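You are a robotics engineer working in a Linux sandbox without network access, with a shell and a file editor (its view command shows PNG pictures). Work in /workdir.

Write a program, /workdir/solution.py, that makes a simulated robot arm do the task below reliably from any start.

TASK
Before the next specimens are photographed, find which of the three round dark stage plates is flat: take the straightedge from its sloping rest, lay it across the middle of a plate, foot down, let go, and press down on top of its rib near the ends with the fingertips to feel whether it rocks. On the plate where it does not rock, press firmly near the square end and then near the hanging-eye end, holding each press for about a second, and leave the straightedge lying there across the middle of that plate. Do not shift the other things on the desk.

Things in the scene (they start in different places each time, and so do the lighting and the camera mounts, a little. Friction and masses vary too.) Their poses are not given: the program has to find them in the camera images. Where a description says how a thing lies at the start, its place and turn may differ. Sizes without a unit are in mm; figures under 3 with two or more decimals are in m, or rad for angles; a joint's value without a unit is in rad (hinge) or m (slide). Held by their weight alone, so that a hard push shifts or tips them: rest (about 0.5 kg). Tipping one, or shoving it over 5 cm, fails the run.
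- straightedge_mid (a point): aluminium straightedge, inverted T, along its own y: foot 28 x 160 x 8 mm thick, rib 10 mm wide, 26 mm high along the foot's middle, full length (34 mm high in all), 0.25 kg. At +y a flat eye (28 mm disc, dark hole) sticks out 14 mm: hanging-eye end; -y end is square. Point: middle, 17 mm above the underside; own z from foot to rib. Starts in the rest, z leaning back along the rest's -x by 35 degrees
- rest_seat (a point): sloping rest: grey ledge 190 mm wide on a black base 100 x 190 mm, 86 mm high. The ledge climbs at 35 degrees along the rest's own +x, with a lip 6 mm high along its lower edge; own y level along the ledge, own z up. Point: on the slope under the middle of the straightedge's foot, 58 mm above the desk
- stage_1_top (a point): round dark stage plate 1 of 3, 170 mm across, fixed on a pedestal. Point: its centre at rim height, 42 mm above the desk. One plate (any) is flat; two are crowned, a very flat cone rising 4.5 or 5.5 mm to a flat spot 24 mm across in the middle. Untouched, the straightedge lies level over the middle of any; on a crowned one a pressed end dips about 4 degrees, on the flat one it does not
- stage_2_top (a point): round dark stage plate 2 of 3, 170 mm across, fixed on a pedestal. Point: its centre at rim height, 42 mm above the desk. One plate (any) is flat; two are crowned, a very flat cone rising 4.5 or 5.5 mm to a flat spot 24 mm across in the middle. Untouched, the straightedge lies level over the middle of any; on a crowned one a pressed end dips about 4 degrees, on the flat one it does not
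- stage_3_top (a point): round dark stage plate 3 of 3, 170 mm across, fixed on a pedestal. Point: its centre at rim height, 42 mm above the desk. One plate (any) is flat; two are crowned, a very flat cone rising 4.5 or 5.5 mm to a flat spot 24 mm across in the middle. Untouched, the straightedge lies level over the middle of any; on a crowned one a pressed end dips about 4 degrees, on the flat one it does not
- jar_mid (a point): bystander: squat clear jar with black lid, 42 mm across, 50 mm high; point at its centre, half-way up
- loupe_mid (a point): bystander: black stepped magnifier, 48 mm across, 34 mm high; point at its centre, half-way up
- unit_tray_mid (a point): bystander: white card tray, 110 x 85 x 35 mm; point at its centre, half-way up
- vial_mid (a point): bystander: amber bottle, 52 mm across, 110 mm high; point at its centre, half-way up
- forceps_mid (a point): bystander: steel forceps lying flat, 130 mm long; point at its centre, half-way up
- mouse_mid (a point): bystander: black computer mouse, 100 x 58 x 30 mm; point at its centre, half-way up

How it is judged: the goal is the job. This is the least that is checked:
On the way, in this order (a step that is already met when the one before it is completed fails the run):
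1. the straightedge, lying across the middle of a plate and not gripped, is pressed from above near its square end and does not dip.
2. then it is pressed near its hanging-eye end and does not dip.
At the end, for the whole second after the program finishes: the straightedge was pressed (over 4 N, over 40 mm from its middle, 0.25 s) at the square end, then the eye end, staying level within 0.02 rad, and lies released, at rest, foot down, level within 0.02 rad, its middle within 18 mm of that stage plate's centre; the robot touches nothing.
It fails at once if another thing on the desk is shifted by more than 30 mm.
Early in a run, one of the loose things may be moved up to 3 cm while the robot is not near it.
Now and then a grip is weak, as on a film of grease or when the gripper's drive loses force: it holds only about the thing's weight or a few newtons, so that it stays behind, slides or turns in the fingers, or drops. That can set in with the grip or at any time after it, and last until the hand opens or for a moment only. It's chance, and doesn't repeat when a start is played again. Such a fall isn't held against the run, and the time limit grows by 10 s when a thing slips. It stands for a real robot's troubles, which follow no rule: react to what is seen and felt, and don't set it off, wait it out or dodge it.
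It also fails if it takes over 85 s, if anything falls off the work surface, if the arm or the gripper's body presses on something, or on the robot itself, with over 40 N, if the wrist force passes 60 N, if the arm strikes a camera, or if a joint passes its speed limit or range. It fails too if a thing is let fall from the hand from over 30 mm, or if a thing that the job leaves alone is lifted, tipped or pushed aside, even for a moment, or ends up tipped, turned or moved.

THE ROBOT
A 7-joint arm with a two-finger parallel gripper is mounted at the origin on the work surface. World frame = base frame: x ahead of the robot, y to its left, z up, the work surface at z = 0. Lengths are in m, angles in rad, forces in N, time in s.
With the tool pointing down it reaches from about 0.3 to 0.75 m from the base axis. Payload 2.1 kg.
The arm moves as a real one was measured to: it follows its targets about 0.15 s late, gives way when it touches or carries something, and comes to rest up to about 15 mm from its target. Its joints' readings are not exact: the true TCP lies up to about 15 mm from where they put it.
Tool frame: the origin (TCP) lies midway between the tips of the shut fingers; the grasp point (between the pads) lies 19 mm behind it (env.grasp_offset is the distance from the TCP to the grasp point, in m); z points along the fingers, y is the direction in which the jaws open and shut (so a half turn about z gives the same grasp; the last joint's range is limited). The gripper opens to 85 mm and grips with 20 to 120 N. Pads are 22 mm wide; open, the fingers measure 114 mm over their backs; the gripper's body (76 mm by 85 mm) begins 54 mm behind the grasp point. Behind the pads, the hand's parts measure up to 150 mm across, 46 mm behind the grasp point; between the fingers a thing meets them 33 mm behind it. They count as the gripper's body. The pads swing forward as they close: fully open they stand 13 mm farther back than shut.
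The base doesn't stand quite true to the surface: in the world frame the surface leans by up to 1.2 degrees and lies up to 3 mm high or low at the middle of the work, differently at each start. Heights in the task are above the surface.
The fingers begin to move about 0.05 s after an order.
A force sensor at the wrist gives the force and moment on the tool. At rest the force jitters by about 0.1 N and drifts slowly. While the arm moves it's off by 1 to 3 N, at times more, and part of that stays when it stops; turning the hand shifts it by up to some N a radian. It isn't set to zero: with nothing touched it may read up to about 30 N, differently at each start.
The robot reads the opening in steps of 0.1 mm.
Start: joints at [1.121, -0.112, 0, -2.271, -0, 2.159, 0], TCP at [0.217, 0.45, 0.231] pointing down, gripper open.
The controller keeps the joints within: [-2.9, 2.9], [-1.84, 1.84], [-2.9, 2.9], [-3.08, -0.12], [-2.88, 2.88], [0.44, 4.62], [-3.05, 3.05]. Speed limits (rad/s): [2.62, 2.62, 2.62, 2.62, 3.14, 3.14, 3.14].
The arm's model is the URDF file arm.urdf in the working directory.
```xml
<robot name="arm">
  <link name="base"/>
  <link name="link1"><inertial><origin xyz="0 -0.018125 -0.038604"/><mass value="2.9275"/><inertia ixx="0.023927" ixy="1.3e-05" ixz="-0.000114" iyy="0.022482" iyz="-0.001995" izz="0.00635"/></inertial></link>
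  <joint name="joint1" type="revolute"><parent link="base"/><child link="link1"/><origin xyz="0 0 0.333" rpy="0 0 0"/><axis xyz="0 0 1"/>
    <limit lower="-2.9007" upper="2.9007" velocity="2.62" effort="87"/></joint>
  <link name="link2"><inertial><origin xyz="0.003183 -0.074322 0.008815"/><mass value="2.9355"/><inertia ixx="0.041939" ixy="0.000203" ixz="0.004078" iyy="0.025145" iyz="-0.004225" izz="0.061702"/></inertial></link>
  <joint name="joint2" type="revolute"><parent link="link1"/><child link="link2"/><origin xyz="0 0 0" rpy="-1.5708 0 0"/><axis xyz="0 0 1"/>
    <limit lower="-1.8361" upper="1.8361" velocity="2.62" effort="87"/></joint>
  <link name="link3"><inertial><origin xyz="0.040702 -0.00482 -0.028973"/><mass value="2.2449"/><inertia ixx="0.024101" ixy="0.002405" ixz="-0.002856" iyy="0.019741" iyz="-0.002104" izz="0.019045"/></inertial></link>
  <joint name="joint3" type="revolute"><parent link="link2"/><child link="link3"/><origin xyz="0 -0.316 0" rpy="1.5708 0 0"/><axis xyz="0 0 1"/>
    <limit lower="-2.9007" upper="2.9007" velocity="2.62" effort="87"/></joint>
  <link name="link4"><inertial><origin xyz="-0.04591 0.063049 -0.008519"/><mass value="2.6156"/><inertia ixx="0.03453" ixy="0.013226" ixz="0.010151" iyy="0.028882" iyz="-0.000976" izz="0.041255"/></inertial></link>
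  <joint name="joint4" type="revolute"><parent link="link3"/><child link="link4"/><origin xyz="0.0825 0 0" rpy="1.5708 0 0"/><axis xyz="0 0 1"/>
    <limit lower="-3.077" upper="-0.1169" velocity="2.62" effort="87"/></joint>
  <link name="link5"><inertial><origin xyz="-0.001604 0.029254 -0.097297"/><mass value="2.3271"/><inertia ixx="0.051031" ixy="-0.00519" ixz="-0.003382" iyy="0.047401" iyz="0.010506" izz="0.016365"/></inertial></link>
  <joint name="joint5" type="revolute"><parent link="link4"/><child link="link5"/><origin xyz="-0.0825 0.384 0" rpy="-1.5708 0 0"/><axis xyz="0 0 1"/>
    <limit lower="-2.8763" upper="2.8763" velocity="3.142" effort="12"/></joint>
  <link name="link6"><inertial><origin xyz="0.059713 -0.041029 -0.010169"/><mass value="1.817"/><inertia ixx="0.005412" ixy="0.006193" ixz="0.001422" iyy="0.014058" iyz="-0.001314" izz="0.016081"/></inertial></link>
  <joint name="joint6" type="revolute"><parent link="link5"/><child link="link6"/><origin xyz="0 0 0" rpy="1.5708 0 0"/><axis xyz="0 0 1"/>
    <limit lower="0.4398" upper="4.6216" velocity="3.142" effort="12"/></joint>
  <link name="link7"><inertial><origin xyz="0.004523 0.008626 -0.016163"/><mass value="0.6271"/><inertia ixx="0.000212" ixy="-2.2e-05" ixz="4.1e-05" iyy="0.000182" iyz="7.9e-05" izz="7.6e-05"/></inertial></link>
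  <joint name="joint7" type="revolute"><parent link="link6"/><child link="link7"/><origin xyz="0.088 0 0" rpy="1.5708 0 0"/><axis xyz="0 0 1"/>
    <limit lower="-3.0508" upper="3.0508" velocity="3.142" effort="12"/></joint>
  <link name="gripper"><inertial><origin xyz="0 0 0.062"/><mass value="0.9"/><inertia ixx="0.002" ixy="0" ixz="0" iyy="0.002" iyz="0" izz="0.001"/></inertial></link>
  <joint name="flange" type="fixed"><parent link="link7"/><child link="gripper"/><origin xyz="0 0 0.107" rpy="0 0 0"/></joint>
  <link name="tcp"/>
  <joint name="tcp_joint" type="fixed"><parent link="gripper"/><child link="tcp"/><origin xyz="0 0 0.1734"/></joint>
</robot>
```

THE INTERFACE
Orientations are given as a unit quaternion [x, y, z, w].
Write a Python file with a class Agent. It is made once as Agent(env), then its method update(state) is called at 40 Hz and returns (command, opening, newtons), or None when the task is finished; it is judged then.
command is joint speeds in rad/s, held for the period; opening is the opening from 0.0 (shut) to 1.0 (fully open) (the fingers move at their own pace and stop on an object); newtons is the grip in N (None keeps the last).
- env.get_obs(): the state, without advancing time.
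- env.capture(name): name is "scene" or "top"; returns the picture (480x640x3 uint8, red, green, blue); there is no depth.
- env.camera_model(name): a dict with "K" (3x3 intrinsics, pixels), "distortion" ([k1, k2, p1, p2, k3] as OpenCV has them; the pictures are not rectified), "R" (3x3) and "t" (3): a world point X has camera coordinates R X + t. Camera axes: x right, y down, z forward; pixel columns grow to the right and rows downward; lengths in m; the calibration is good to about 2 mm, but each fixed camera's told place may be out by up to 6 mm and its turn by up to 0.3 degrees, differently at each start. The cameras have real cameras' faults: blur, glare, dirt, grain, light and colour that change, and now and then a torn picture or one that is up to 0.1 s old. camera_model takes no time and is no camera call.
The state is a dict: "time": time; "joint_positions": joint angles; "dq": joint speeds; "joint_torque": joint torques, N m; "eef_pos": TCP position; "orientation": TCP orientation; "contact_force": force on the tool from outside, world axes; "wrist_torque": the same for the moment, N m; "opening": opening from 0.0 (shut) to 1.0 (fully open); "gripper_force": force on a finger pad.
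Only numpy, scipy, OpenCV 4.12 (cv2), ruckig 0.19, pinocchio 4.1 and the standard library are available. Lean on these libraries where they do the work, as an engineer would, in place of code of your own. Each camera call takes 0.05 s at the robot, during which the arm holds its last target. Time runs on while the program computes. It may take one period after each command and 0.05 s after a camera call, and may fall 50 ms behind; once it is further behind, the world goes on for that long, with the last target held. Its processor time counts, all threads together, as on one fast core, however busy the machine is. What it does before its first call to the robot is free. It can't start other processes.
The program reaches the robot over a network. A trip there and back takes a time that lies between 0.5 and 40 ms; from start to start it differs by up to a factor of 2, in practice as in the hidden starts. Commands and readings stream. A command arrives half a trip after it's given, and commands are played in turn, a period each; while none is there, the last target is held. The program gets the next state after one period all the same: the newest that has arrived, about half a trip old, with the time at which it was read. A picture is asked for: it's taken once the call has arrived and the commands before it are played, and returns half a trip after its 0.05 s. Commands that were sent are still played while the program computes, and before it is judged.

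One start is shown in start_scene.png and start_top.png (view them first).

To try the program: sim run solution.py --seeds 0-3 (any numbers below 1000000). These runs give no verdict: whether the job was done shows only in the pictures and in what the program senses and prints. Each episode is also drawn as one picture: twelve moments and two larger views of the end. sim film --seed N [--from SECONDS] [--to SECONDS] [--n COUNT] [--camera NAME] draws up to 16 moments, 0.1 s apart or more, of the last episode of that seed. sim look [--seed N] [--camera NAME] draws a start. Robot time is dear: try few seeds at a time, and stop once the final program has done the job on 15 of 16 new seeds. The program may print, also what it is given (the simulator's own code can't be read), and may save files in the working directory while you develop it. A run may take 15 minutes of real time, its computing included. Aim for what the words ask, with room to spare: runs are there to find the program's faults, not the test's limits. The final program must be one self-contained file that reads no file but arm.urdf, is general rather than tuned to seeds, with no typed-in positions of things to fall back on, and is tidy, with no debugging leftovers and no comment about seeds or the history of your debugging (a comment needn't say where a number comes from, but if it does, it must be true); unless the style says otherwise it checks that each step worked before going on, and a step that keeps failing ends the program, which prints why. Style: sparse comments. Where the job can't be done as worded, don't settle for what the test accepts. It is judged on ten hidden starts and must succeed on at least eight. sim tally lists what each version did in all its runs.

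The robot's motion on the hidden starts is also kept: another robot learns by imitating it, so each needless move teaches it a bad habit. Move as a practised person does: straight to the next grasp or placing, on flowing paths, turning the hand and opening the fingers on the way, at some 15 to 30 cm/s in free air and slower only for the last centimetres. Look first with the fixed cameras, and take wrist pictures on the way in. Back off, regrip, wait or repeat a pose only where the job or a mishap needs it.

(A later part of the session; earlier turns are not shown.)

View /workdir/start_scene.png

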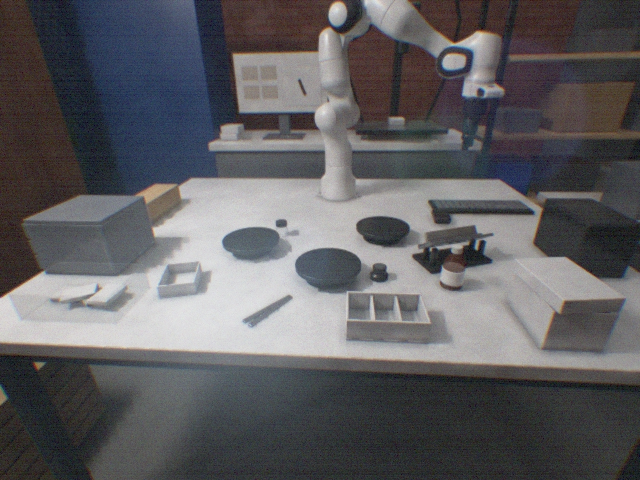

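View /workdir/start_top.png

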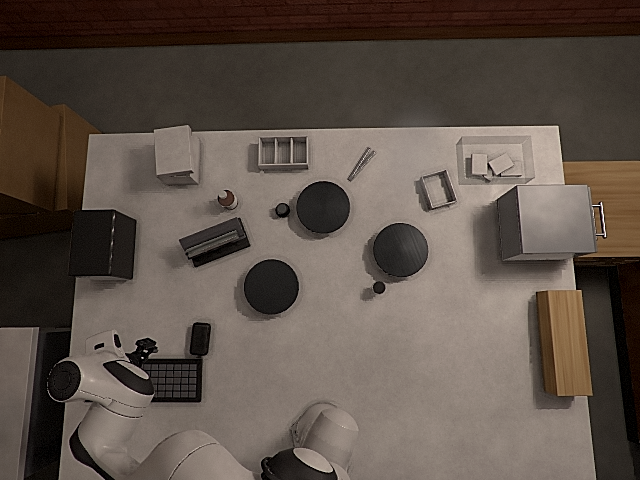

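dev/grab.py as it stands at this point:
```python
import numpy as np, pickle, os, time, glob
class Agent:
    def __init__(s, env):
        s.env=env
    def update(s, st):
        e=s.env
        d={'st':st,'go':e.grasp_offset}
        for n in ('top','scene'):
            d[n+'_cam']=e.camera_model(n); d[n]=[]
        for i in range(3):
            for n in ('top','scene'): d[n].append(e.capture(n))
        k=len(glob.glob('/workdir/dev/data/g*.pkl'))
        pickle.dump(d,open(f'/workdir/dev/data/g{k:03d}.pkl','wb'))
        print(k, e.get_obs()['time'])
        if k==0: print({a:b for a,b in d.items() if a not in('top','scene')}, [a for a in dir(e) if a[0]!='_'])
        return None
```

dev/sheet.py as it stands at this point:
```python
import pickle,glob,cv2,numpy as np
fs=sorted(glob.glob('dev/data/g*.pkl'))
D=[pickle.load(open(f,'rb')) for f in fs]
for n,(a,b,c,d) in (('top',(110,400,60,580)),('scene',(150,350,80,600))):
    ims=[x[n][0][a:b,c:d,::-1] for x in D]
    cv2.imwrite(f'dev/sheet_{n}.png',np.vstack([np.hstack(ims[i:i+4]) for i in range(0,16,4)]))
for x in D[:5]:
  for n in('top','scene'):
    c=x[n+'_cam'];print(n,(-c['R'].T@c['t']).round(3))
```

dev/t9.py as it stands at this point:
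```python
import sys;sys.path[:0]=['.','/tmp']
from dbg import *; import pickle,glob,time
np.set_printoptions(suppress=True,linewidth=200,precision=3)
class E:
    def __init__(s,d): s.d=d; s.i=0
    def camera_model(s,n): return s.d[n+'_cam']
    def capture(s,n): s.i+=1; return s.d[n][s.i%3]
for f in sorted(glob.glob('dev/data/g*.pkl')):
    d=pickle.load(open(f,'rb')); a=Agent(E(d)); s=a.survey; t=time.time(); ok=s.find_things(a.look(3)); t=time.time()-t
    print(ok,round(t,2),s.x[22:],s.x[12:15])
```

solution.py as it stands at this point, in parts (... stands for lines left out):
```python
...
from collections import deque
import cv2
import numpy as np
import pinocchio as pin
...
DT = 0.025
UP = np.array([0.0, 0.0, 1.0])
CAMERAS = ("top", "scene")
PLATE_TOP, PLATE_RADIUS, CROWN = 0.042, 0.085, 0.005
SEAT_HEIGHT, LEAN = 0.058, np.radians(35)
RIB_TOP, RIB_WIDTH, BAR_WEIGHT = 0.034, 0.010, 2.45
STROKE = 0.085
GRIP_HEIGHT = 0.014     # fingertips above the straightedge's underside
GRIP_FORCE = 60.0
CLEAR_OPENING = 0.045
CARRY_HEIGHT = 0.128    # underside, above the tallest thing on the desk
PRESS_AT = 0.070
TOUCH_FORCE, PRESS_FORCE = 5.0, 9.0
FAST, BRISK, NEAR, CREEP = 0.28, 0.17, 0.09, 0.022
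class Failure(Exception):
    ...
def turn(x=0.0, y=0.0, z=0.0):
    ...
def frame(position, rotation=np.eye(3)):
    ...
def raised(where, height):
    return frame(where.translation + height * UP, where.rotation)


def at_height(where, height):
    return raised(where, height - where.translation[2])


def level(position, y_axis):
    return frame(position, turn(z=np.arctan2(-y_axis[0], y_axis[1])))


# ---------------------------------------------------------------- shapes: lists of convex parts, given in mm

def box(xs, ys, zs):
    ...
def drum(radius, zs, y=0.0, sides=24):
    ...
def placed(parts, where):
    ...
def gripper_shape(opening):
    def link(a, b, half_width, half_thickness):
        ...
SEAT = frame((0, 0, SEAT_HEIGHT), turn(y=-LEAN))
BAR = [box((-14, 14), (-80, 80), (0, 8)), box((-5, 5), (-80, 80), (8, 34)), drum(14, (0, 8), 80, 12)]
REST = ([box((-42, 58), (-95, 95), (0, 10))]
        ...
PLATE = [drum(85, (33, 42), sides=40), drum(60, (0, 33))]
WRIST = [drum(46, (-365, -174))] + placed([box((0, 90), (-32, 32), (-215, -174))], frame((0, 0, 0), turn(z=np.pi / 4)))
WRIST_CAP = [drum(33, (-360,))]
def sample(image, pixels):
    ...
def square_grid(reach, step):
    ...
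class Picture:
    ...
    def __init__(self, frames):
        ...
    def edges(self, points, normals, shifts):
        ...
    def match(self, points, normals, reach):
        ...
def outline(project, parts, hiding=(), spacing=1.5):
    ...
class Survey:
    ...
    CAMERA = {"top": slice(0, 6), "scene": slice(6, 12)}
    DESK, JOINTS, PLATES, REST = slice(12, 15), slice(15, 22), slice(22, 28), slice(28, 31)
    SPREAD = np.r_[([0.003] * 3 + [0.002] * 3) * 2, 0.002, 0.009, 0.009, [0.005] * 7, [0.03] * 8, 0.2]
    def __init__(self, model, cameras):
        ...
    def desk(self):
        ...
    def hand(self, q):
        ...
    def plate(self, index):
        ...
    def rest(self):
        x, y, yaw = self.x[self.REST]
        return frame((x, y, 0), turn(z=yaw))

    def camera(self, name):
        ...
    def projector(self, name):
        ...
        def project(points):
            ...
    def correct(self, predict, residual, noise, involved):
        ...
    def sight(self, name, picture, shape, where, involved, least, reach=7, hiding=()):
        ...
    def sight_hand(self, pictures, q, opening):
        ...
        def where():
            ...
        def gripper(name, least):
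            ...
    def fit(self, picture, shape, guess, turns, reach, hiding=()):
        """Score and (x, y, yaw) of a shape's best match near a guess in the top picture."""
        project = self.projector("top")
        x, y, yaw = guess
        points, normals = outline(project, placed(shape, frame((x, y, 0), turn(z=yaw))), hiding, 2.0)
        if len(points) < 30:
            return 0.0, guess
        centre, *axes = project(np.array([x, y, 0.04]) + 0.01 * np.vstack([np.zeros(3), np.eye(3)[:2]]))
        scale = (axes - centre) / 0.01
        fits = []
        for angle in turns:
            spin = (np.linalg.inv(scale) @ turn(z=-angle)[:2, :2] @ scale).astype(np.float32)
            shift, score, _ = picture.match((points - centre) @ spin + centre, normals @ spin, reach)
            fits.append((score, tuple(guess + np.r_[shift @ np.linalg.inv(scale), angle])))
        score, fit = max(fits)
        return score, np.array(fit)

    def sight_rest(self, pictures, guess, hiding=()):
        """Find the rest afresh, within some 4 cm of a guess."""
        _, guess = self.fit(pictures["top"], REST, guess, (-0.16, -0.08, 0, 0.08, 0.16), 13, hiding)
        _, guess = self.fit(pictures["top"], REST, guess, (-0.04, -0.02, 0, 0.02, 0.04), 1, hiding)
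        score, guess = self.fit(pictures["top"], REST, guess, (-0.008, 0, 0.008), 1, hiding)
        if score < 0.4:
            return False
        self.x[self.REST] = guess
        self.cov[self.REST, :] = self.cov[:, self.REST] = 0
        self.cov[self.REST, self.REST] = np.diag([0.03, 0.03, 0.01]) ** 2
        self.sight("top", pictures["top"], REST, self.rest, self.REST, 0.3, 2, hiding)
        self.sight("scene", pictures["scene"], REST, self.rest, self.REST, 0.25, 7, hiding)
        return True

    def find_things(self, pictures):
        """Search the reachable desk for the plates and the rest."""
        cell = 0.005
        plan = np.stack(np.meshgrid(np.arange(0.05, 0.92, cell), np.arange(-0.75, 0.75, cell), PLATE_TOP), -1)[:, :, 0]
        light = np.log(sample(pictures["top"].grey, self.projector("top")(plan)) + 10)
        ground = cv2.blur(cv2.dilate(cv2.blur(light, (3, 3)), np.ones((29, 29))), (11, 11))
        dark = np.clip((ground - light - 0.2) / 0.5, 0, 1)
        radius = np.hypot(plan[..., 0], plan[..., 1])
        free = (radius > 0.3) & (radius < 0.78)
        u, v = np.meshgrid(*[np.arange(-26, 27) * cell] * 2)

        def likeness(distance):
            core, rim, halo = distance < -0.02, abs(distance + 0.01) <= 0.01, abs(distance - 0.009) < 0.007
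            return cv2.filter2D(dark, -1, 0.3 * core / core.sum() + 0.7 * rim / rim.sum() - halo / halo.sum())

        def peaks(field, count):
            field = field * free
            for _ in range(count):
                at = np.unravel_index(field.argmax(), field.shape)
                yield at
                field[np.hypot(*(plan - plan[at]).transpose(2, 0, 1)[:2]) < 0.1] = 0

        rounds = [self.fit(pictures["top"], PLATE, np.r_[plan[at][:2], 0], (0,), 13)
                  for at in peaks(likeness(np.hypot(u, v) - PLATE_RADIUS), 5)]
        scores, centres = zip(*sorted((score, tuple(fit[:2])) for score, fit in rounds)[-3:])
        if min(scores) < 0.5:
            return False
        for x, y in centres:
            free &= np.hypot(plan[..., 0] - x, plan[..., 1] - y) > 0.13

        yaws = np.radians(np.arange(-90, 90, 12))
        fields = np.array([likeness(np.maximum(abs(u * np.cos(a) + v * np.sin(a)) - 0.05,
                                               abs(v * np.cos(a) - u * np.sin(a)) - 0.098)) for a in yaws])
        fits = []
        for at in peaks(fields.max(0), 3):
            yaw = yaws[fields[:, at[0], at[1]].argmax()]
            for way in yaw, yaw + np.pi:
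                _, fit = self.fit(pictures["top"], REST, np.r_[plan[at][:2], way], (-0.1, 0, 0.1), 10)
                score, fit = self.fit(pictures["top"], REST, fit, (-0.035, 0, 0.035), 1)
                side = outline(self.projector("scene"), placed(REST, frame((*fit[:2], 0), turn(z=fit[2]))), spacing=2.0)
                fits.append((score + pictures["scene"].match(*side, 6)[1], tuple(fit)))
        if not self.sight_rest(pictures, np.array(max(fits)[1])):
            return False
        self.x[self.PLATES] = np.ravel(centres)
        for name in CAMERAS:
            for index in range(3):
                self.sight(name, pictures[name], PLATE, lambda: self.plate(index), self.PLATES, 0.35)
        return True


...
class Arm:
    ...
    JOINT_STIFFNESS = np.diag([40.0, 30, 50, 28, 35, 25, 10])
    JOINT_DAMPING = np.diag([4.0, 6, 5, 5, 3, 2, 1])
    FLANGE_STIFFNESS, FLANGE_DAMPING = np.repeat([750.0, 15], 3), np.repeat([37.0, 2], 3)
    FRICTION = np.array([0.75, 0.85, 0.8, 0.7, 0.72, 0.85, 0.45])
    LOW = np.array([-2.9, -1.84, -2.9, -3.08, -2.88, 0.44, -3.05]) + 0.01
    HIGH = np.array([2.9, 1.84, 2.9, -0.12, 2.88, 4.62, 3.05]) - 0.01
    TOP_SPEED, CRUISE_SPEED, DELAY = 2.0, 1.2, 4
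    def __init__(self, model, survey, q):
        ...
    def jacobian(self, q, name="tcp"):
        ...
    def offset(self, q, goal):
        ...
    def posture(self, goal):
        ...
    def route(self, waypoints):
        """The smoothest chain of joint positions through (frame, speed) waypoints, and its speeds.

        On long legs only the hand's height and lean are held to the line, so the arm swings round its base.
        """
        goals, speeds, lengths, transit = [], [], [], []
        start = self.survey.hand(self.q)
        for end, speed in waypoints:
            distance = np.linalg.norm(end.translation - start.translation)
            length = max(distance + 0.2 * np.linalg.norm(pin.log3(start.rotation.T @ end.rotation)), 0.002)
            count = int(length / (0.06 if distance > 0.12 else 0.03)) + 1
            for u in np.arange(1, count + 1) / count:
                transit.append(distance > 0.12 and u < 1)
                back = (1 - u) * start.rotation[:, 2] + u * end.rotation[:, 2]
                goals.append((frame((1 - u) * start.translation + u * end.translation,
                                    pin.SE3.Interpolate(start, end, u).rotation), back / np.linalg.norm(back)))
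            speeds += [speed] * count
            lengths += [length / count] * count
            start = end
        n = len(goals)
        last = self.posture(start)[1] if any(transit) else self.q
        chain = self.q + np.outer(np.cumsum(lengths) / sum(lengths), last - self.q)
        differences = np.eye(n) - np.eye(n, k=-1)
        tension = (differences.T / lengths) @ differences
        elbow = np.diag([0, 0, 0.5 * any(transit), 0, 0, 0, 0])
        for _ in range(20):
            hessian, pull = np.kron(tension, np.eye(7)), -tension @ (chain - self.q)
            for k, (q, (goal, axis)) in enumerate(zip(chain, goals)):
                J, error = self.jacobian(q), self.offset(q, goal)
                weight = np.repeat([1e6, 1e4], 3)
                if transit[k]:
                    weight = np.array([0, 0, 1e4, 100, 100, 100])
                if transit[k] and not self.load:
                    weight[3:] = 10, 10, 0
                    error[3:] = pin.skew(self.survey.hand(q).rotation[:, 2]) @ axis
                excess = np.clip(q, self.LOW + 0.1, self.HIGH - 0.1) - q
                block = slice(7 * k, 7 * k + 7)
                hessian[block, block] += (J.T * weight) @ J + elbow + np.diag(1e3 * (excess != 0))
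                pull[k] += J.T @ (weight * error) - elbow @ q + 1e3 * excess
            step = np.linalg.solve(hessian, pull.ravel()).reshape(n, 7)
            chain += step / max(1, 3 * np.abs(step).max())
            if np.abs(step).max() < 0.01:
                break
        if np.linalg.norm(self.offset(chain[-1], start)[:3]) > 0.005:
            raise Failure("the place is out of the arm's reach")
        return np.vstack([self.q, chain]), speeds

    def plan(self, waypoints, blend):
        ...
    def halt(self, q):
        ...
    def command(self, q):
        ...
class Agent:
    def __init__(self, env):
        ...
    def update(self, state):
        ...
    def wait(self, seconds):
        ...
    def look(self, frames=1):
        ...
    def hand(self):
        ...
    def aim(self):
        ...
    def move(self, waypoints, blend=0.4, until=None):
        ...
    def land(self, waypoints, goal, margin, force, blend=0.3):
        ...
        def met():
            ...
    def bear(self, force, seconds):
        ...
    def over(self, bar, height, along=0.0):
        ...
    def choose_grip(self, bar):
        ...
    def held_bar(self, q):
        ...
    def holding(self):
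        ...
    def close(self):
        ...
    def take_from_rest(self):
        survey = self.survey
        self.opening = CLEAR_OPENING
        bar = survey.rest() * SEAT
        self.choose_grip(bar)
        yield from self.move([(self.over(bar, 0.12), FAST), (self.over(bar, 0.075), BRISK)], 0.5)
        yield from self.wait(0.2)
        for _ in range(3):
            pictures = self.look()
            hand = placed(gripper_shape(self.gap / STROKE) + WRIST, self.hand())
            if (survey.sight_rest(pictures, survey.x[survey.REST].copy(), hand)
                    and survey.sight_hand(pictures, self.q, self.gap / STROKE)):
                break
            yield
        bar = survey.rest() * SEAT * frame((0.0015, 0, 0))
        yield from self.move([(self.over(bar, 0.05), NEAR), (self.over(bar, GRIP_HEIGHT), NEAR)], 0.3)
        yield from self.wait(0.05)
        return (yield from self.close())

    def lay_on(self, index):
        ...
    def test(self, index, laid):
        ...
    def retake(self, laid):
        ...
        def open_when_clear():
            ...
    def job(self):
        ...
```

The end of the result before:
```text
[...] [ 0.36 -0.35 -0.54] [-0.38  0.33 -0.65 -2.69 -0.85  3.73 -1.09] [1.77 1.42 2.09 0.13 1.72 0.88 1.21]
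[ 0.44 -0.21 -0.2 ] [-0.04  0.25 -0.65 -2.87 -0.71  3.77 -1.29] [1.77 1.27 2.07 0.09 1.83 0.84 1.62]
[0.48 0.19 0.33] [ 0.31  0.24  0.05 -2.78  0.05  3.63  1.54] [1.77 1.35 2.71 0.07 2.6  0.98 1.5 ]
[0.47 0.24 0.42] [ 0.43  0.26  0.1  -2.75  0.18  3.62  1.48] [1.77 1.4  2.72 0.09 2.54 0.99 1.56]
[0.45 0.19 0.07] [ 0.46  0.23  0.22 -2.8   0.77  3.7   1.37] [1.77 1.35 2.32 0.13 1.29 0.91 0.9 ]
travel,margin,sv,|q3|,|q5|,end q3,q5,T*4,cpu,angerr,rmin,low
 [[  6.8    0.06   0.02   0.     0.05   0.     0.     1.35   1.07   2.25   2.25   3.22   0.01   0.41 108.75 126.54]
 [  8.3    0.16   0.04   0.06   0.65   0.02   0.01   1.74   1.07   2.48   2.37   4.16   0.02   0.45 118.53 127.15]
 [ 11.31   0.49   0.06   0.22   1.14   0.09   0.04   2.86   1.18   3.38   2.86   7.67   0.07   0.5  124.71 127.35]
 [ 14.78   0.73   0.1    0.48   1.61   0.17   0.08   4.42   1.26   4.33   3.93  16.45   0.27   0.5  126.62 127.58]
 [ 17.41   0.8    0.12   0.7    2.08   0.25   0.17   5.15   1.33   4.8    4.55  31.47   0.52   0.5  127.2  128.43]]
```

```bash
cd /workdir; sed -i 's/np.ones((29, 29))/np.ones((45, 45))/' solution.py /tmp/dbg.py; python3 dev/t9.py | cut -c1-130 | grep -v True; cat > dev/t11.py <<'E'
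exec(open('dev/t10.py').read().split('R=[]')[0])
for x,y,p in [(0.5154673148261726,0.35053905091410026,0.6944696255299996),(0.5866940022124372,0.2602391613346314,0.47871420754578375)]:
    a=Agent(E()); s=a.survey; arm=a.arm=Arm(a.model,s,q0); bar=frame((x,y,0),turn(z=p))*SEAT; a.choose_grip(bar)
    for h in(.014,.075,.12): print(arm.posture(a.over(bar,h)))
    try: arm.route([(a.over(bar,.12),FAST),(a.over(bar,.075),BRISK)])
    except Failure as e: 
        l=e.__traceback__.tb_next.tb_frame.f_locals; print(l['chain'],l['step'])
E
python3 dev/t11.py
```

```text
[[0.9, 0.34, -0.26], [0.93, 0.66, -0.21], [0.82, 0.49, 0.0], [0.2, 0.72, 0.18], [0.35, 0.18, 0.54]]
[0.48 0.46 0.42 0.48 1.26 1.01]
[[0.96, 0.45, -0.33], [0.95, 0.47, 0.07], [0.97, 0.66, -0.1], [0.34, 0.16, 0.44], [0.25, 0.52, 0.6]]
[1.48 1.21 0.36 0.46 0.87 0.8 ]
[[0.96, 0.35, -0.35], [0.94, 0.63, -0.21], [0.84, 0.41, 0.06], [0.33, 0.13, 0.43], [0.19, 0.44, 0.61]]
[1.28 1.04 0.66 0.69 0.42 0.49]
[[0.9, 0.63, -0.08], [0.93, 0.39, 0.34], [0.91, 0.44, 0.06], [0.24, 0.41, -0.4], [0.28, 0.16, 0.54]]
[1.73 1.43 0.44 0.37 0.44 0.48]
[[0.93, 0.66, -0.26], [0.93, 0.58, -0.01], [0.94, 0.68, 0.22], [0.27, 0.48, -0.32], [0.28, 0.16, 0.44]]
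[1.57 1.28 0.58 0.6  0.36 0.39]
[[0.93, 0.46, -0.37], [0.96, 0.65, -0.25], [0.95, 0.56, 0.02], [0.22, 0.66, 0.21], [0.27, 0.16, 0.44]]
[0.52 0.58 1.45 1.19 0.5  0.46]
[[0.93, 0.49, -0.05], [0.91, 0.47, 0.19], [0.92, 0.65, -0.21], [0.31, 0.12, 0.44], [0.27, 0.44, -0.29]]
[1.42 1.04 0.79 0.8  0.42 0.4 ]
[[0.98, 0.6, 0.15], [0.96, 0.68, -0.09], [0.95, 0.39, -0.35], [0.3, 0.13, 0.44], [0.25, 0.19, 0.65]]
[1.55 1.28 0.81 0.87 0.32 0.3 ]
[[0.91, 0.66, -0.26], [0.95, 0.46, -0.05], [0.89, 0.42, -0.42], [0.3, 0.13, 0.44], [0.23, 0.46, 0.24]]
[1.52 1.28 0.57 0.54 0.45 0.39]
[[0.86, 0.5, 0.18], [0.79, 0.51, -0.24], [0.77, 0.44, -0.03], [0.26, 0.13, 0.44], [0.29, 0.17, 0.52]]
[0.72 0.77 1.52 1.28 0.45 0.46]
[[0.91, 0.47, -0.31], [0.94, 0.68, -0.1], [0.91, 0.51, 0.1], [0.26, 0.18, 0.56], [0.21, 0.62, 0.32]]
[1.39 1.18 0.42 0.39 0.52 0.6 ]
[[0.9, 0.5, 0.03], [0.85, 0.58, -0.25], [0.88, 0.63, 0.24], [0.35, 0.17, 0.54], [0.19, 0.21, 0.7]]
[1.46 1.18 0.44 0.41 0.46 0.41]
[[0.92, 0.55, 0.11], [0.91, 0.57, 0.32], [0.74, 0.68, -0.2], [0.26, 0.13, 0.45], [0.23, 0.58, -0.54]]
[1.35 1.03 0.42 0.44 0.46 0.44]
[[0.92, 0.39, 0.4], [0.93, 0.4, 0.16], [0.84, 0.65, 0.01], [0.31, 0.16, 0.44], [0.21, 0.49, -0.19]]
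[1.57 1.31 0.71 0.76 0.82 0.75]
[[0.93, 0.43, 0.06], [0.96, 0.42, 0.33], [0.73, 0.67, -0.1], [0.31, 0.13, 0.44], [0.26, 0.58, -0.32]]
[1.5  1.24 0.37 0.36 0.41 0.43]
[[0.9, 0.67, -0.01], [0.81, 0.42, 0.1], [0.44, 0.42, 0.34], [0.32, 0.17, 0.45], [0.21, 0.42, -0.18]]
False 0.03 [0. 0. 0. 0. 0. 0. 0. 0. 0.] [0. 0. 0.]
(np.float64(3.6840080567764932), array([ 0.4 ,  0.39,  0.13, -2.46, -0.17,  3.46,  1.57]))
(np.float64(4.446448282007472), array([ 0.33,  0.19,  0.13, -2.58, -0.48,  3.39,  1.83]))
(np.float64(4.344538635125264), array([ 0.75,  0.03,  0.01, -2.5 ,  1.45,  3.18,  0.17]))
[[ 1.05 -0.11  0.   -2.3  -0.02  2.24  0.19]
 [ 0.98 -0.11  0.01 -2.33 -0.03  2.33  0.38]
 [ 0.91 -0.11  0.01 -2.37 -0.04  2.42  0.58]
 [ 0.84 -0.1   0.01 -2.4  -0.06  2.52  0.77]
 [ 0.77 -0.09  0.02 -2.43 -0.07  2.62  0.96]
 [ 0.7  -0.08  0.03 -2.47 -0.1   2.72  1.15]
 [ 0.63 -0.07  0.03 -2.51 -0.14  2.83  1.33]
 [ 0.56 -0.05  0.05 -2.55 -0.2   2.94  1.51]
 [ 0.49 -0.03  0.06 -2.58 -0.29  3.05  1.66]
 [ 0.42 -0.01  0.08 -2.62 -0.41  3.16  1.79]
 [ 0.35  0.01  0.09 -2.65 -0.54  3.26  1.9 ]
 [ 0.28  0.03  0.12 -2.67 -0.69  3.35  2.  ]
 [ 0.3   0.11  0.1  -2.62 -0.68  3.36  1.98]
 [ 0.35  0.18  0.07 -2.58 -0.64  3.37  1.95]] [[-0.03 -0.01  0.02 -0.01  0.02  0.   -0.05]
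 [-0.06 -0.02  0.05 -0.02  0.04  0.01 -0.11]
 [-0.09 -0.02  0.07 -0.03  0.07  0.02 -0.16]
 [-0.11 -0.03  0.09 -0.04  0.11  0.03 -0.21]
 [-0.14 -0.04  0.12 -0.05  0.15  0.03 -0.26]
 [-0.17 -0.04  0.15 -0.06  0.2   0.04 -0.31]
 [-0.2  -0.05  0.18 -0.07  0.25  0.05 -0.35]
 [-0.23 -0.05  0.22 -0.08  0.31  0.06 -0.39]
 [-0.26 -0.05  0.26 -0.09  0.38  0.06 -0.43]
 [-0.28 -0.05  0.3  -0.1   0.44  0.05 -0.46]
 [-0.31 -0.04  0.36 -0.1   0.51  0.04 -0.49]
 [-0.34 -0.03  0.43 -0.11  0.58  0.02 -0.52]
 [-0.35 -0.03  0.43 -0.1   0.57 -0.01 -0.53]
 [-0.35 -0.03  0.44 -0.1   0.56 -0.03 -0.54]]
(np.float64(3.386754098940137), array([ 0.29,  0.42,  0.09, -2.41, -0.1 ,  3.43,  1.56]))
(np.float64(3.810404135165066), array([ 0.23,  0.22,  0.11, -2.54, -0.27,  3.37,  1.71]))
(np.float64(4.205852003414095), array([ 0.58,  0.08,  0.01, -2.47,  1.32,  3.21,  0.35]))
[[ 1.05 -0.11  0.   -2.29 -0.03  2.22  0.15]
 [ 0.99 -0.1   0.   -2.31 -0.06  2.29  0.3 ]
 [ 0.92 -0.09  0.01 -2.33 -0.08  2.36  0.45]
 [ 0.86 -0.09  0.01 -2.35 -0.11  2.43  0.6 ]
 [ 0.79 -0.08  0.01 -2.38 -0.14  2.51  0.75]
 [ 0.72 -0.06  0.02 -2.4  -0.17  2.59  0.9 ]
 [ 0.66 -0.05  0.02 -2.42 -0.19  2.67  1.05]
 [ 0.59 -0.04  0.02 -2.45 -0.23  2.76  1.2 ]
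 [ 0.52 -0.02  0.03 -2.47 -0.26  2.85  1.35]
 [ 0.46 -0.01  0.04 -2.5  -0.31  2.94  1.49]
 [ 0.39  0.01  0.05 -2.53 -0.36  3.03  1.62]
 [ 0.32  0.03  0.06 -2.56 -0.43  3.12  1.75]
 [ 0.26  0.04  0.07 -2.59 -0.5   3.21  1.87]
 [ 0.19  0.06  0.08 -2.62 -0.58  3.31  1.97]
 [ 0.23  0.14  0.04 -2.58 -0.56  3.34  1.95]
 [ 0.3   0.21 -0.01 -2.53 -0.53  3.37  1.92]] [[ 0.01  0.   -0.01  0.   -0.01 -0.    0.03]
 [ 0.03  0.   -0.02  0.01 -0.02 -0.01  0.07]
 [ 0.04  0.01 -0.03  0.01 -0.04 -0.01  0.1 ]
 [ 0.05  0.01 -0.04  0.01 -0.06 -0.01  0.14]
 [ 0.06  0.01 -0.05  0.02 -0.08 -0.02  0.17]
 [ 0.08  0.01 -0.06  0.02 -0.11 -0.02  0.2 ]
 [ 0.09  0.01 -0.08  0.02 -0.14 -0.03  0.23]
 [ 0.1   0.02 -0.09  0.03 -0.17 -0.03  0.25]
 [ 0.11  0.02 -0.11  0.03 -0.21 -0.03  0.28]
 [ 0.13  0.02 -0.13  0.03 -0.26 -0.03  0.3 ]
 [ 0.14  0.02 -0.16  0.04 -0.3  -0.03  0.33]
 [ 0.15  0.02 -0.19  0.04 -0.35 -0.03  0.35]
 [ 0.16  0.01 -0.22  0.04 -0.4  -0.02  0.36]
 [ 0.18  0.01 -0.26  0.04 -0.45 -0.01  0.38]
 [ 0.18  0.01 -0.27  0.04 -0.44 -0.    0.38]
 [ 0.18  0.01 -0.27  0.04 -0.44  0.01  0.39]]
```

```bash
cd /workdir; sed -i "s/    k=len(glob.*/    k=int(abs(d['top_cam']['t'][0])*1e7)%100000+1000/; s/        if k==0.*//; s/        print(k.*//" dev/grab.py; sim run dev/grab.py --seeds 16-47 | tail -1; cat > dev/sheet.py <<'E'
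import pickle,glob,cv2,numpy as np
fs=sorted(glob.glob('dev/data/g*.pkl'),key=lambda f:(len(f),f))
D=[pickle.load(open(f,'rb')) for f in fs[16:]]
ims=[x['top'][0][140:370,140:520,::-1] for x in D]+[np.zeros((230,380,3),'u1')]*3
cv2.imwrite(f'dev/sheet_top.png',np.vstack([np.hstack(ims[i:i+5]) for i in range(0,35,5)]))
E
python3 dev/sheet.py
```

View /workdir/dev/sheet_top.png

```text
32 run
```

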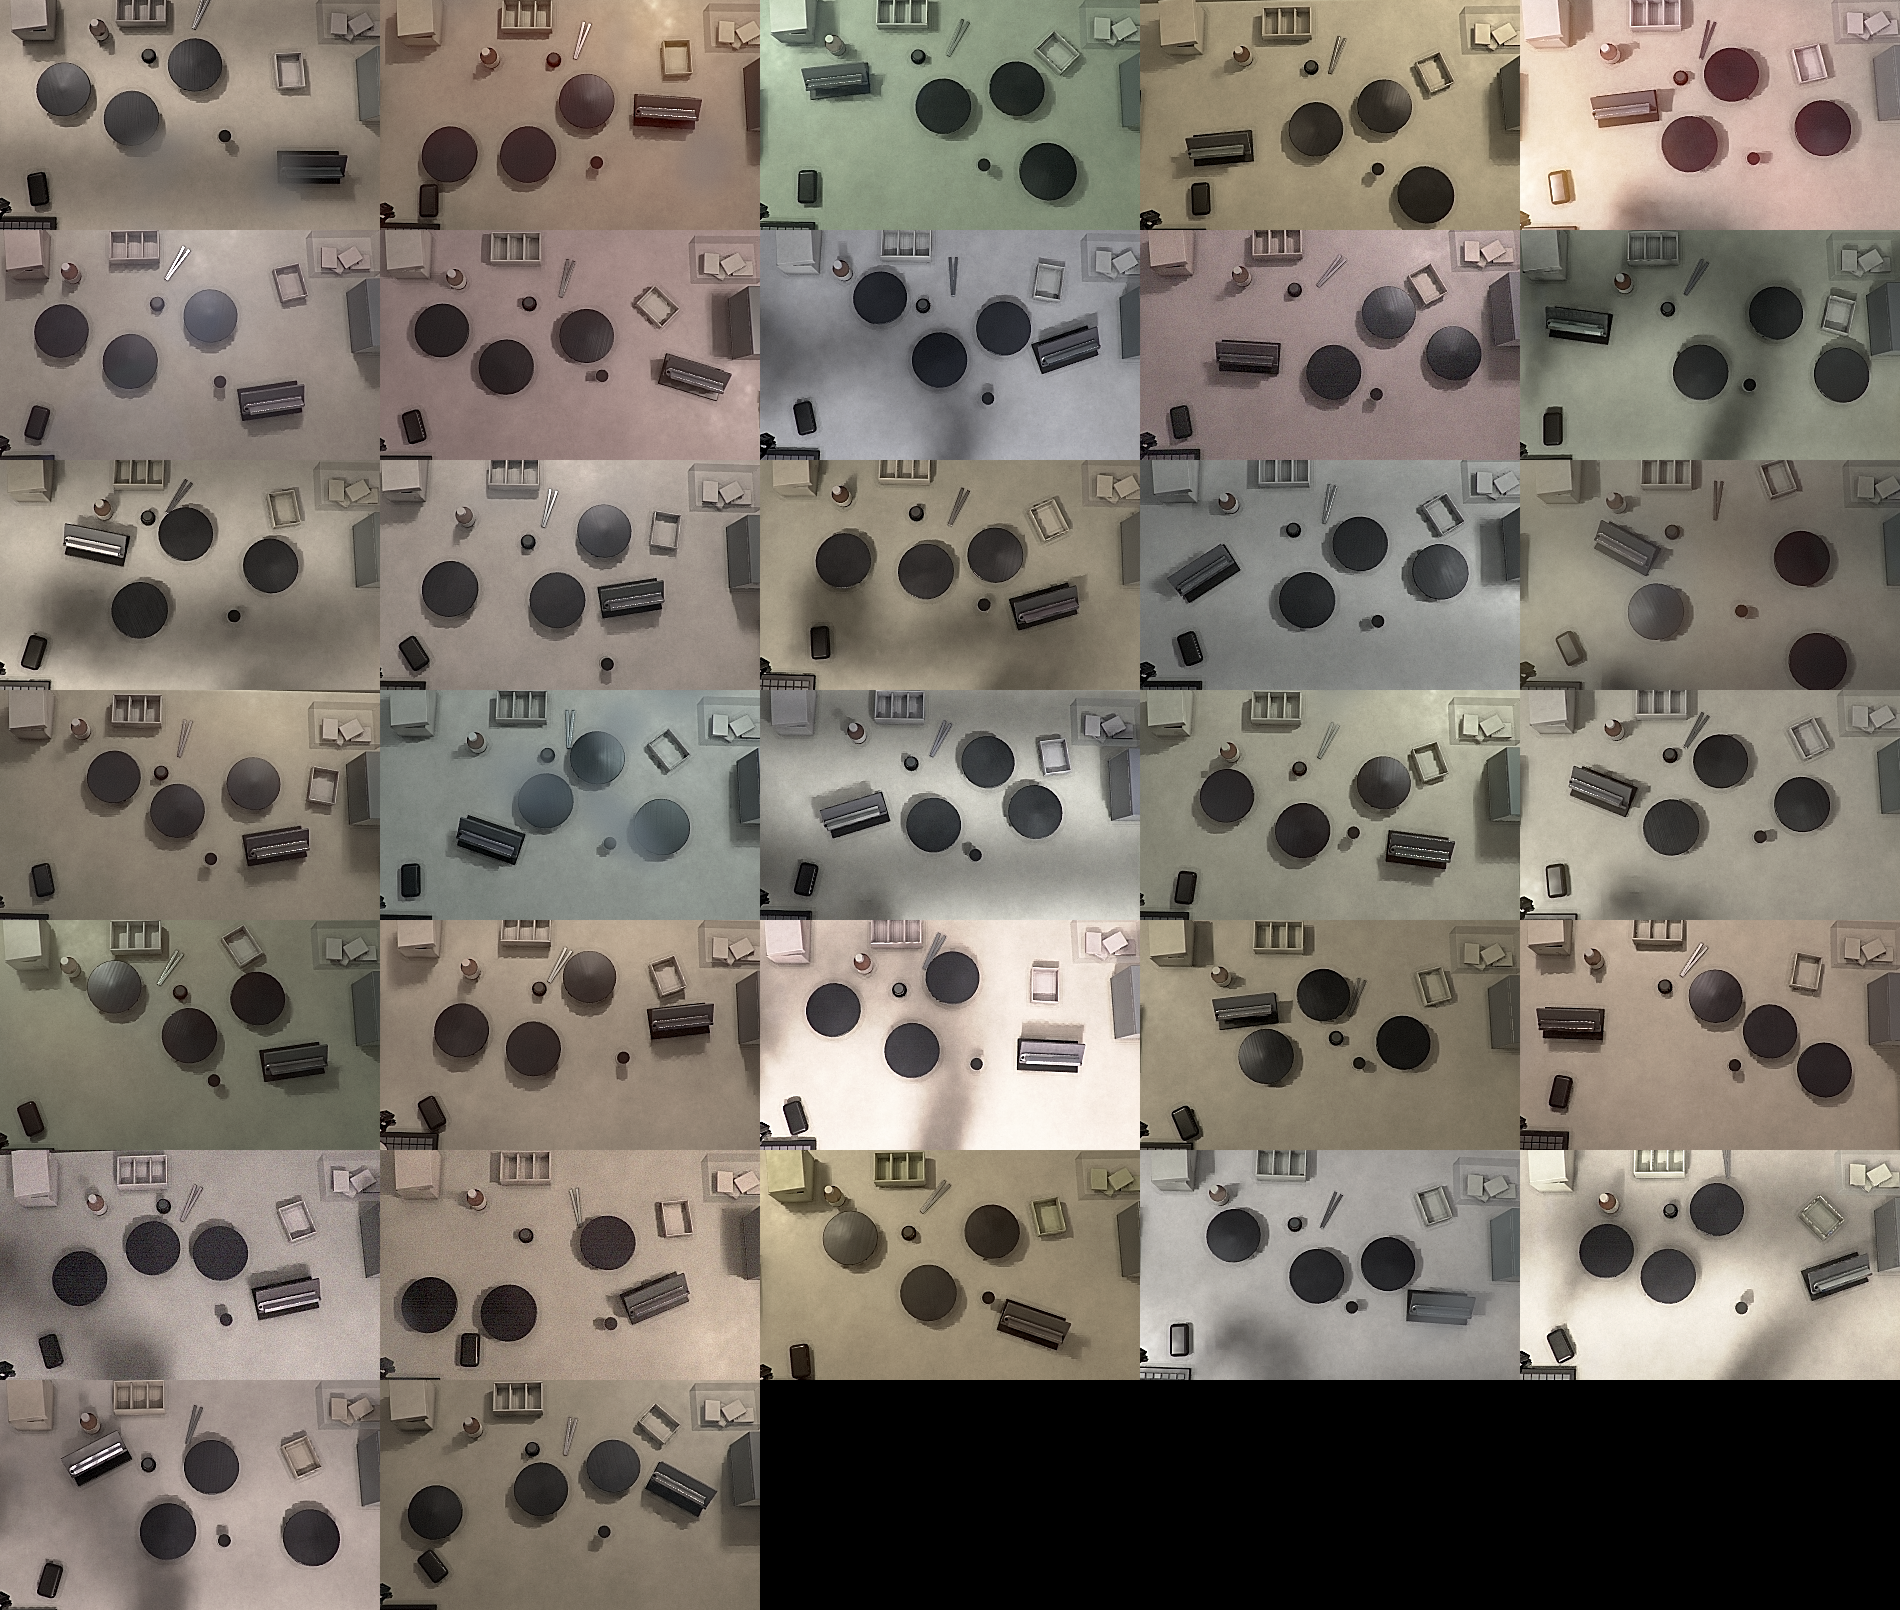

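```bash
cd /workdir; python3 - <<'E'
s=open('solution.py').read()
def rep(a,b):
    global s
    assert a in s,a; s=s.replace(a,b)
def cut(a,b,new):
    global s
    i=s.index(a); j=s.index(b,i) if b else len(s); s=s[:i]+new+s[j:]
rep('for _ in range(20):\n            hessian, pull = np.kron(tension, np.eye(7)), ','for damping in 0.3 * np.arange(20):\n            hessian, pull = np.kron(tension + damping * np.eye(n), np.eye(7)), ')
rep('[(self.over(bar, 0.12), FAST), (self.over(bar, 0.075), BRISK)]','[(raised(self.over(bar, 0.075), 0.04), FAST), (self.over(bar, 0.075), BRISK)]')
cut('        cell = 0.005','        if not self.sight_rest(pictures, np.array(max','''        cell = 0.004
        plan = np.stack(np.meshgrid(np.arange(0.05, 0.92, cell), np.arange(-0.75, 0.75, cell), PLATE_TOP), -1)[:, :, 0]
        light = np.log(sample(pictures["top"].grey, self.projector("top")(plan)) + 10)
        slopes = np.array(np.gradient(cv2.GaussianBlur(light, (0, 0), 0.8)))
        slopes /= np.hypot(*slopes) + 0.05
        radius = np.hypot(plan[..., 0], plan[..., 1])
        free = (radius > 0.3) & (radius < 0.78)
        u, v = np.meshgrid(*[np.arange(-30, 31) * cell] * 2)

        def likeness(distance, width):
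            """How well a dark patch with this signed distance to its edge fits at each cell."""
            band = np.exp(-(distance / width) ** 2)
            return sum(cv2.filter2D(slope, -1, band * normal) for slope, normal in zip(slopes, np.gradient(distance)))

        def peaks(field, count):
            field = field * free
            for _ in range(count):
                at = np.unravel_index(field.argmax(), field.shape)
                yield at
                field[np.hypot(plan[..., 0] - plan[at][0], plan[..., 1] - plan[at][1]) < 0.1] = 0

        def judged(shape, score, fit):
            side = outline(self.projector("scene"), placed(shape, standing(fit)), spacing=2.0)
            return score + pictures["scene"].match(*side, 6)[1], tuple(fit)

        plates = sorted(judged(PLATE, *self.fit(pictures["top"], PLATE, np.r_[plan[at][:2], 0], (0,), 3))
                        for at in peaks(likeness(np.hypot(u, v) - PLATE_RADIUS, 0.004), 5))[-3:]
        if plates[0][0] < 0.7:
            return False
        centres = [fit[:2] for _, fit in plates]
        for x, y in centres:
            free &= np.hypot(plan[..., 0] - x, plan[..., 1] - y) > 0.13

        yaws = np.radians(np.arange(-90, 90, 10))
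        fields = np.array([likeness(np.maximum(abs(u * np.cos(a) + v * np.sin(a)) - 0.05,
                                               abs(v * np.cos(a) - u * np.sin(a)) - 0.098), 0.01) for a in yaws])
        fits = []
        for at in peaks(fields.max(0), 3):
            yaw = yaws[fields[:, at[0], at[1]].argmax()]
            for way in yaw, yaw + np.pi:
                _, fit = self.fit(pictures["top"], REST, np.r_[plan[at][:2], way], (-0.1, 0, 0.1), 8)
                fits.append(judged(REST, *self.fit(pictures["top"], REST, fit, (-0.035, 0, 0.035), 1)))
''')
rep('''def level(''','''def standing(place):
    """The frame on the desk at (x, y, yaw)."""
    return frame((place[0], place[1], 0), turn(z=place[2]))


def level(''')
rep('''        x, y, yaw = self.x[self.REST]
        return frame((x, y, 0), turn(z=yaw))''','        return standing(self.x[self.REST])')
rep('''        x, y, yaw = guess
''','')
rep('frame((x, y, 0), turn(z=yaw))), hiding','standing(guess)), hiding')
rep('np.array([x, y, 0.04])','np.r_[guess[:2], 0.04]')
open('solution.py','w').write(s)
open('/tmp/dbg.py','w').write(s.replace('5))[-3:]','5)); print(np.round([a for a,b in plates],2),end=" "); plates=plates[-3:]').replace('        if not self.sight_rest(pictures, np.array(max','        print(np.round([f[0] for f in fits],2),end=" ")\n        if not self.sight_rest(pictures, np.array(max').replace('        if score < 0.4:','        print(round(score,2),end=" ")\n        if score < 0.4:'))
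E
sed -i 's/s.x\[22:\],s.x\[12:15\]/s.x[28:]/' dev/t9.py; sed -i 's/(a.over(bar,.12),FAST)/(raised(a.over(bar,.075),.04),FAST)/' dev/t10.py
python3 dev/t9.py; OMP_NUM_THREADS=1 python3 dev/t10.py
```

```text
[0.47 0.53 1.63 1.71 1.78] [0.45 0.47 1.25 1.   0.5  0.5 ] 0.59 True 0.21 [ 0.665  0.192 -0.771]
[0.38 0.57 1.78 1.79 1.82] [1.48 1.21 0.46 0.56 0.48 0.31] 0.92 True 0.2 [ 0.422  0.393 -0.314]
[0.35 0.54 1.68 1.79 1.83] [1.28 1.03 0.66 0.69 0.41 0.5 ] 0.8 True 0.2 [ 0.613  0.287 -0.077]
[0.48 0.63 1.46 1.61 1.69] [1.73 1.43 0.53 0.55 0.39 0.38] 0.94 True 0.2 [ 0.381 -0.435  0.128]
[0.57 0.58 1.33 1.42 1.51] [1.57 1.28 0.58 0.6  0.42 0.42] 0.89 True 0.19 [ 0.439 -0.34   0.14 ]
[0.61 0.69 1.72 1.76 1.84] [1.44 1.19 0.46 0.46 0.65 0.67] 0.78 True 0.2 [ 0.65   0.232 -0.376]
[0.58 0.59 1.44 1.72 1.77] [1.42 1.05 0.57 0.6  0.46 0.42] 0.95 True 0.2 [ 0.465 -0.287  0.075]
[0.44 0.51 1.57 1.58 1.74] [1.57 1.31 0.63 0.69 0.5  0.5 ] 0.82 True 0.21 [0.492 0.436 0.232]
[0.47 0.59 1.5  1.56 1.78] [1.52 1.28 0.53 0.57 0.57 0.54] 0.91 True 0.2 [0.421 0.252 0.11 ]
[0.46 0.47 1.36 1.55 1.68] [1.51 1.27 0.72 0.76 0.4  0.44] 0.76 True 0.19 [ 0.398 -0.431 -0.167]
[0.39 0.46 1.75 1.8  1.8 ] [1.4  1.16 0.41 0.45 0.39 0.39] 0.82 True 0.19 [0.584 0.326 0.187]
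[0.44 0.52 1.42 1.43 1.7 ] [1.45 1.18 0.55 0.44 0.53 0.55] 0.88 True 0.2 [ 0.404 -0.26  -0.447]
[0.28 0.42 1.14 1.53 1.56] [1.35 1.03 0.41 0.37 0.57 0.59] 0.93 True 0.2 [ 0.512 -0.314 -0.11 ]
[0.24 0.64 1.69 1.72 1.8 ] [1.57 1.32 0.57 0.6  0.36 0.38] 0.9 True 0.2 [ 0.474 -0.229  0.698]
[0.53 0.59 1.55 1.7  1.79] [1.5  1.24 0.86 0.9  0.37 0.36] 0.88 True 0.21 [ 0.564 -0.329 -0.384]
[0.45 0.6  1.07 1.64 1.7 ] [1.6  1.34 0.56 0.58 0.42 0.43] 0.89 True 0.2 [ 0.434 -0.205 -0.314]
[0.65 0.68 1.44 1.53 1.66] [1.44 1.17 0.44 0.42 0.37 0.49] 0.74 True 0.2 [ 0.345 -0.4   -0.008]
[0.54 0.65 1.56 1.61 1.77] [1.44 1.17 0.55 0.57 0.58 0.6 ] 0.81 True 0.2 [ 0.546 -0.315 -0.057]
[0.42 0.44 1.66 1.72 1.74] [1.12 0.92 0.42 0.5  0.27 0.34] 0.79 True 0.2 [0.633 0.313 0.128]
[0.65 0.66 1.66 1.74 1.83] [1.6  1.31 0.68 0.7  0.36 0.38] 0.92 True 0.22 [0.445 0.321 0.083]
[0.32 0.45 1.78 1.78 1.82] [1.42 1.18 0.49 0.49 0.38 0.39] 0.79 True 0.22 [0.557 0.217 0.098]
[0.56 0.73 1.43 1.63 1.67] [1.5  1.24 0.74 0.77 0.31 0.29] 0.86 True 0.22 [ 0.344 -0.298  0.11 ]
[0.27 0.69 1.64 1.69 1.78] [1.41 1.14 0.58 0.61 0.28 0.32] 0.81 True 0.22 [ 0.442 -0.427 -0.302]
[0.51 0.65 1.49 1.63 1.7 ] [1.74 1.41 0.59 0.63 0.5  0.51] 0.93 True 0.22 [ 0.517 -0.388  0.337]
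[0.55 0.62 1.15 1.48 1.61] [1.47 1.19 0.6  0.61 0.59 0.44] 0.9 True 0.23 [ 0.476  0.214 -0.088]
[0.52 0.54 1.48 1.67 1.72] [1.58 1.32 0.56 0.61 0.36 0.45] 0.89 True 0.23 [ 0.607  0.35  -0.14 ]
[0.48 0.51 1.63 1.73 1.75] [1.25 0.98 0.74 0.8  0.42 0.41] 0.83 True 0.23 [ 0.614  0.25  -0.183]
[0.63 0.65 1.43 1.66 1.78] [1.48 1.15 0.59 0.41 0.59 0.62] 0.94 True 0.23 [ 0.454 -0.249  0.155]
[0.37 0.57 1.21 1.54 1.67] [1.51 1.23 0.55 0.6  0.37 0.38] 0.89 True 0.23 [ 0.418 -0.321  0.304]
[0.31 0.43 1.65 1.77 1.83] [1.43 1.19 0.46 0.41 0.59 0.6 ] 0.8 True 0.23 [0.529 0.36  0.579]
[0.48 0.5  1.24 1.76 1.76] [1.17 0.93 0.63 0.68 0.53 0.55] 0.62 True 0.22 [ 0.608  0.251 -0.481]
[0.65 0.67 1.34 1.67 1.68] [1.39 1.19 0.56 0.59 0.46 0.42] 0.91 True 0.23 [ 0.42  -0.333  0.163]
[0.62 0.75 1.25 1.31 1.36] [1.52 1.22 0.63 0.64 0.36 0.35] 0.92 True 0.23 [ 0.428  0.205 -0.294]
[0.44 0.5  1.4  1.49 1.67] [1.42 1.27 0.82 0.83 0.58 0.57] 0.77 True 0.23 [0.496 0.242 0.326]
[0.53 0.56 1.44 1.57 1.7 ] [1.4  1.13 0.58 0.58 0.39 0.41] 0.92 True 0.23 [ 0.4   -0.331 -0.122]
[0.5  0.53 1.63 1.7  1.8 ] [1.41 1.12 0.59 0.39 0.5  0.49] 0.88 True 0.23 [ 0.566  0.304 -0.384]
[0.5  0.53 1.02 1.67 1.77] [1.49 1.16 0.5  0.39 0.54 0.61] 0.93 True 0.23 [ 0.449 -0.363  0.128]
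[0.53 0.71 1.54 1.66 1.74] [1.37 1.1  0.68 0.71 0.45 0.42] 0.91 True 0.22 [ 0.568 -0.376  0.128]
[0.48 0.49 1.42 1.47 1.55] [1.67 1.41 0.55 0.55 0.48 0.45] 0.89 True 0.22 [ 0.447 -0.347 -0.065]
[0.5  0.54 1.44 1.72 1.86] [1.43 1.17 0.65 0.68 0.55 0.52] 0.9 True 0.22 [0.605 0.219 0.12 ]
[0.61 0.68 1.25 1.3  1.43] [1.5  1.18 0.6  0.66 0.44 0.43] 0.94 True 0.21 [0.537 0.38  0.   ]
[0.53 0.62 1.36 1.61 1.64] [1.58 1.28 0.59 0.59 0.39 0.47] 0.92 True 0.22 [ 0.44  -0.315  0.175]
[0.32 0.47 1.26 1.62 1.7 ] [1.36 1.06 0.61 0.66 0.44 0.43] 0.86 True 0.23 [ 0.434 -0.284  0.384]
[0.35 0.61 1.22 1.66 1.67] [1.55 1.29 0.42 0.37 0.45 0.51] 0.92 True 0.22 [ 0.358 -0.278 -0.357]
[0.53 0.56 1.6  1.69 1.82] [1.34 1.06 0.67 0.4  0.49 0.5 ] 0.72 True 0.23 [ 0.401 -0.386 -0.043]
[0.55 0.77 1.58 1.67 1.68] [1.57 1.3  0.59 0.66 0.47 0.47] 0.87 True 0.23 [ 0.481 -0.438  0.322]
[0.39 0.6  1.3  1.48 1.55] [1.11 0.88 0.54 0.57 0.45 0.42] 0.59 True 0.23 [0.658 0.248 0.471]
[0.61 0.63 1.57 1.67 1.76] [1.36 1.22 0.89 0.94 0.39 0.36] 0.86 True 0.23 [ 0.548 -0.383 -0.516]
[0.39 0.3  0.46] [ 0.3   0.25  0.59 -2.83  0.66  3.74  1.27] [1.77 1.45 2.19 0.1  2.07 0.87 1.44]
[ 0.49 -0.27 -0.65] [-0.94  0.39  0.7  -2.6   0.86  3.7   0.95] [1.77 1.19 2.14 0.21 1.79 0.91 0.11]
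[0.49 0.44 0.68] [ 1.05  0.48 -0.34 -2.31 -0.35  3.4  -1.08] [1.59 1.35 2.39 0.56 2.47 1.21 0.08]
[ 0.44 -0.38 -0.77] [-0.84  0.34  0.29 -2.58  0.5   3.56  1.22] [1.77 1.49 2.57 0.35 2.3  1.05 0.09]
[0.43 0.22 0.23] [ 0.35  0.26  0.43 -2.78  0.76  3.72  1.28] [1.77 1.37 2.32 0.15 1.55 0.89 0.79]
[ 0.49 -0.19 -0.36] [-0.35  0.23 -0.   -2.8   0.    3.64 -1.57] [1.77 1.37 2.75 0.14 2.51 0.97 0.97]
[0.44 0.25 0.41] [ 0.4   0.23  0.3  -2.82  0.43  3.68  1.39] [1.77 1.32 2.52 0.1  2.26 0.93 1.35]
[ 0.44 -0.21 -0.2 ] [ 0.03  0.26 -0.71 -2.85 -0.72  3.77 -1.25] [1.77 1.19 2.02 0.11 2.01 0.84 1.07]
[0.5  0.45 0.57] [ 1.14  0.51 -0.5  -2.27 -0.56  3.37 -0.78] [1.6  1.21 2.27 0.66 2.29 1.24 0.08]
[0.48 0.19 0.33] [ 0.34  0.22  0.15 -2.84  0.22  3.67  1.48] [1.77 1.08 2.69 0.13 2.55 0.94 1.54]
travel,margin,sv,|q3|,|q5|,end q3,q5,T*4,cpu,angerr,rmin,low
 [[  6.55   0.08   0.02   0.     0.     0.     0.     1.35   1.07   2.27   2.25   3.23   0.02   0.43 109.85 126.91]
 [  8.66   0.21   0.04   0.07   0.44   0.02   0.01   1.75   1.07   2.57   2.35   3.91   0.03   0.47 119.51 127.18]
 [ 10.98   0.53   0.06   0.24   1.16   0.09   0.04   2.88   1.15   3.3    2.93   8.08   0.09   0.5  124.59 127.34]
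 [ 14.5    0.78   0.1    0.57   1.61   0.18   0.09   4.35   1.25   4.23   3.8   15.76   0.38   0.5  126.65 127.62]
 [ 17.79   0.8    0.12   0.76   2.36   0.45   0.22   5.05   1.3    5.05   4.5   28.39   0.72   0.5  127.27 128.31]]
```

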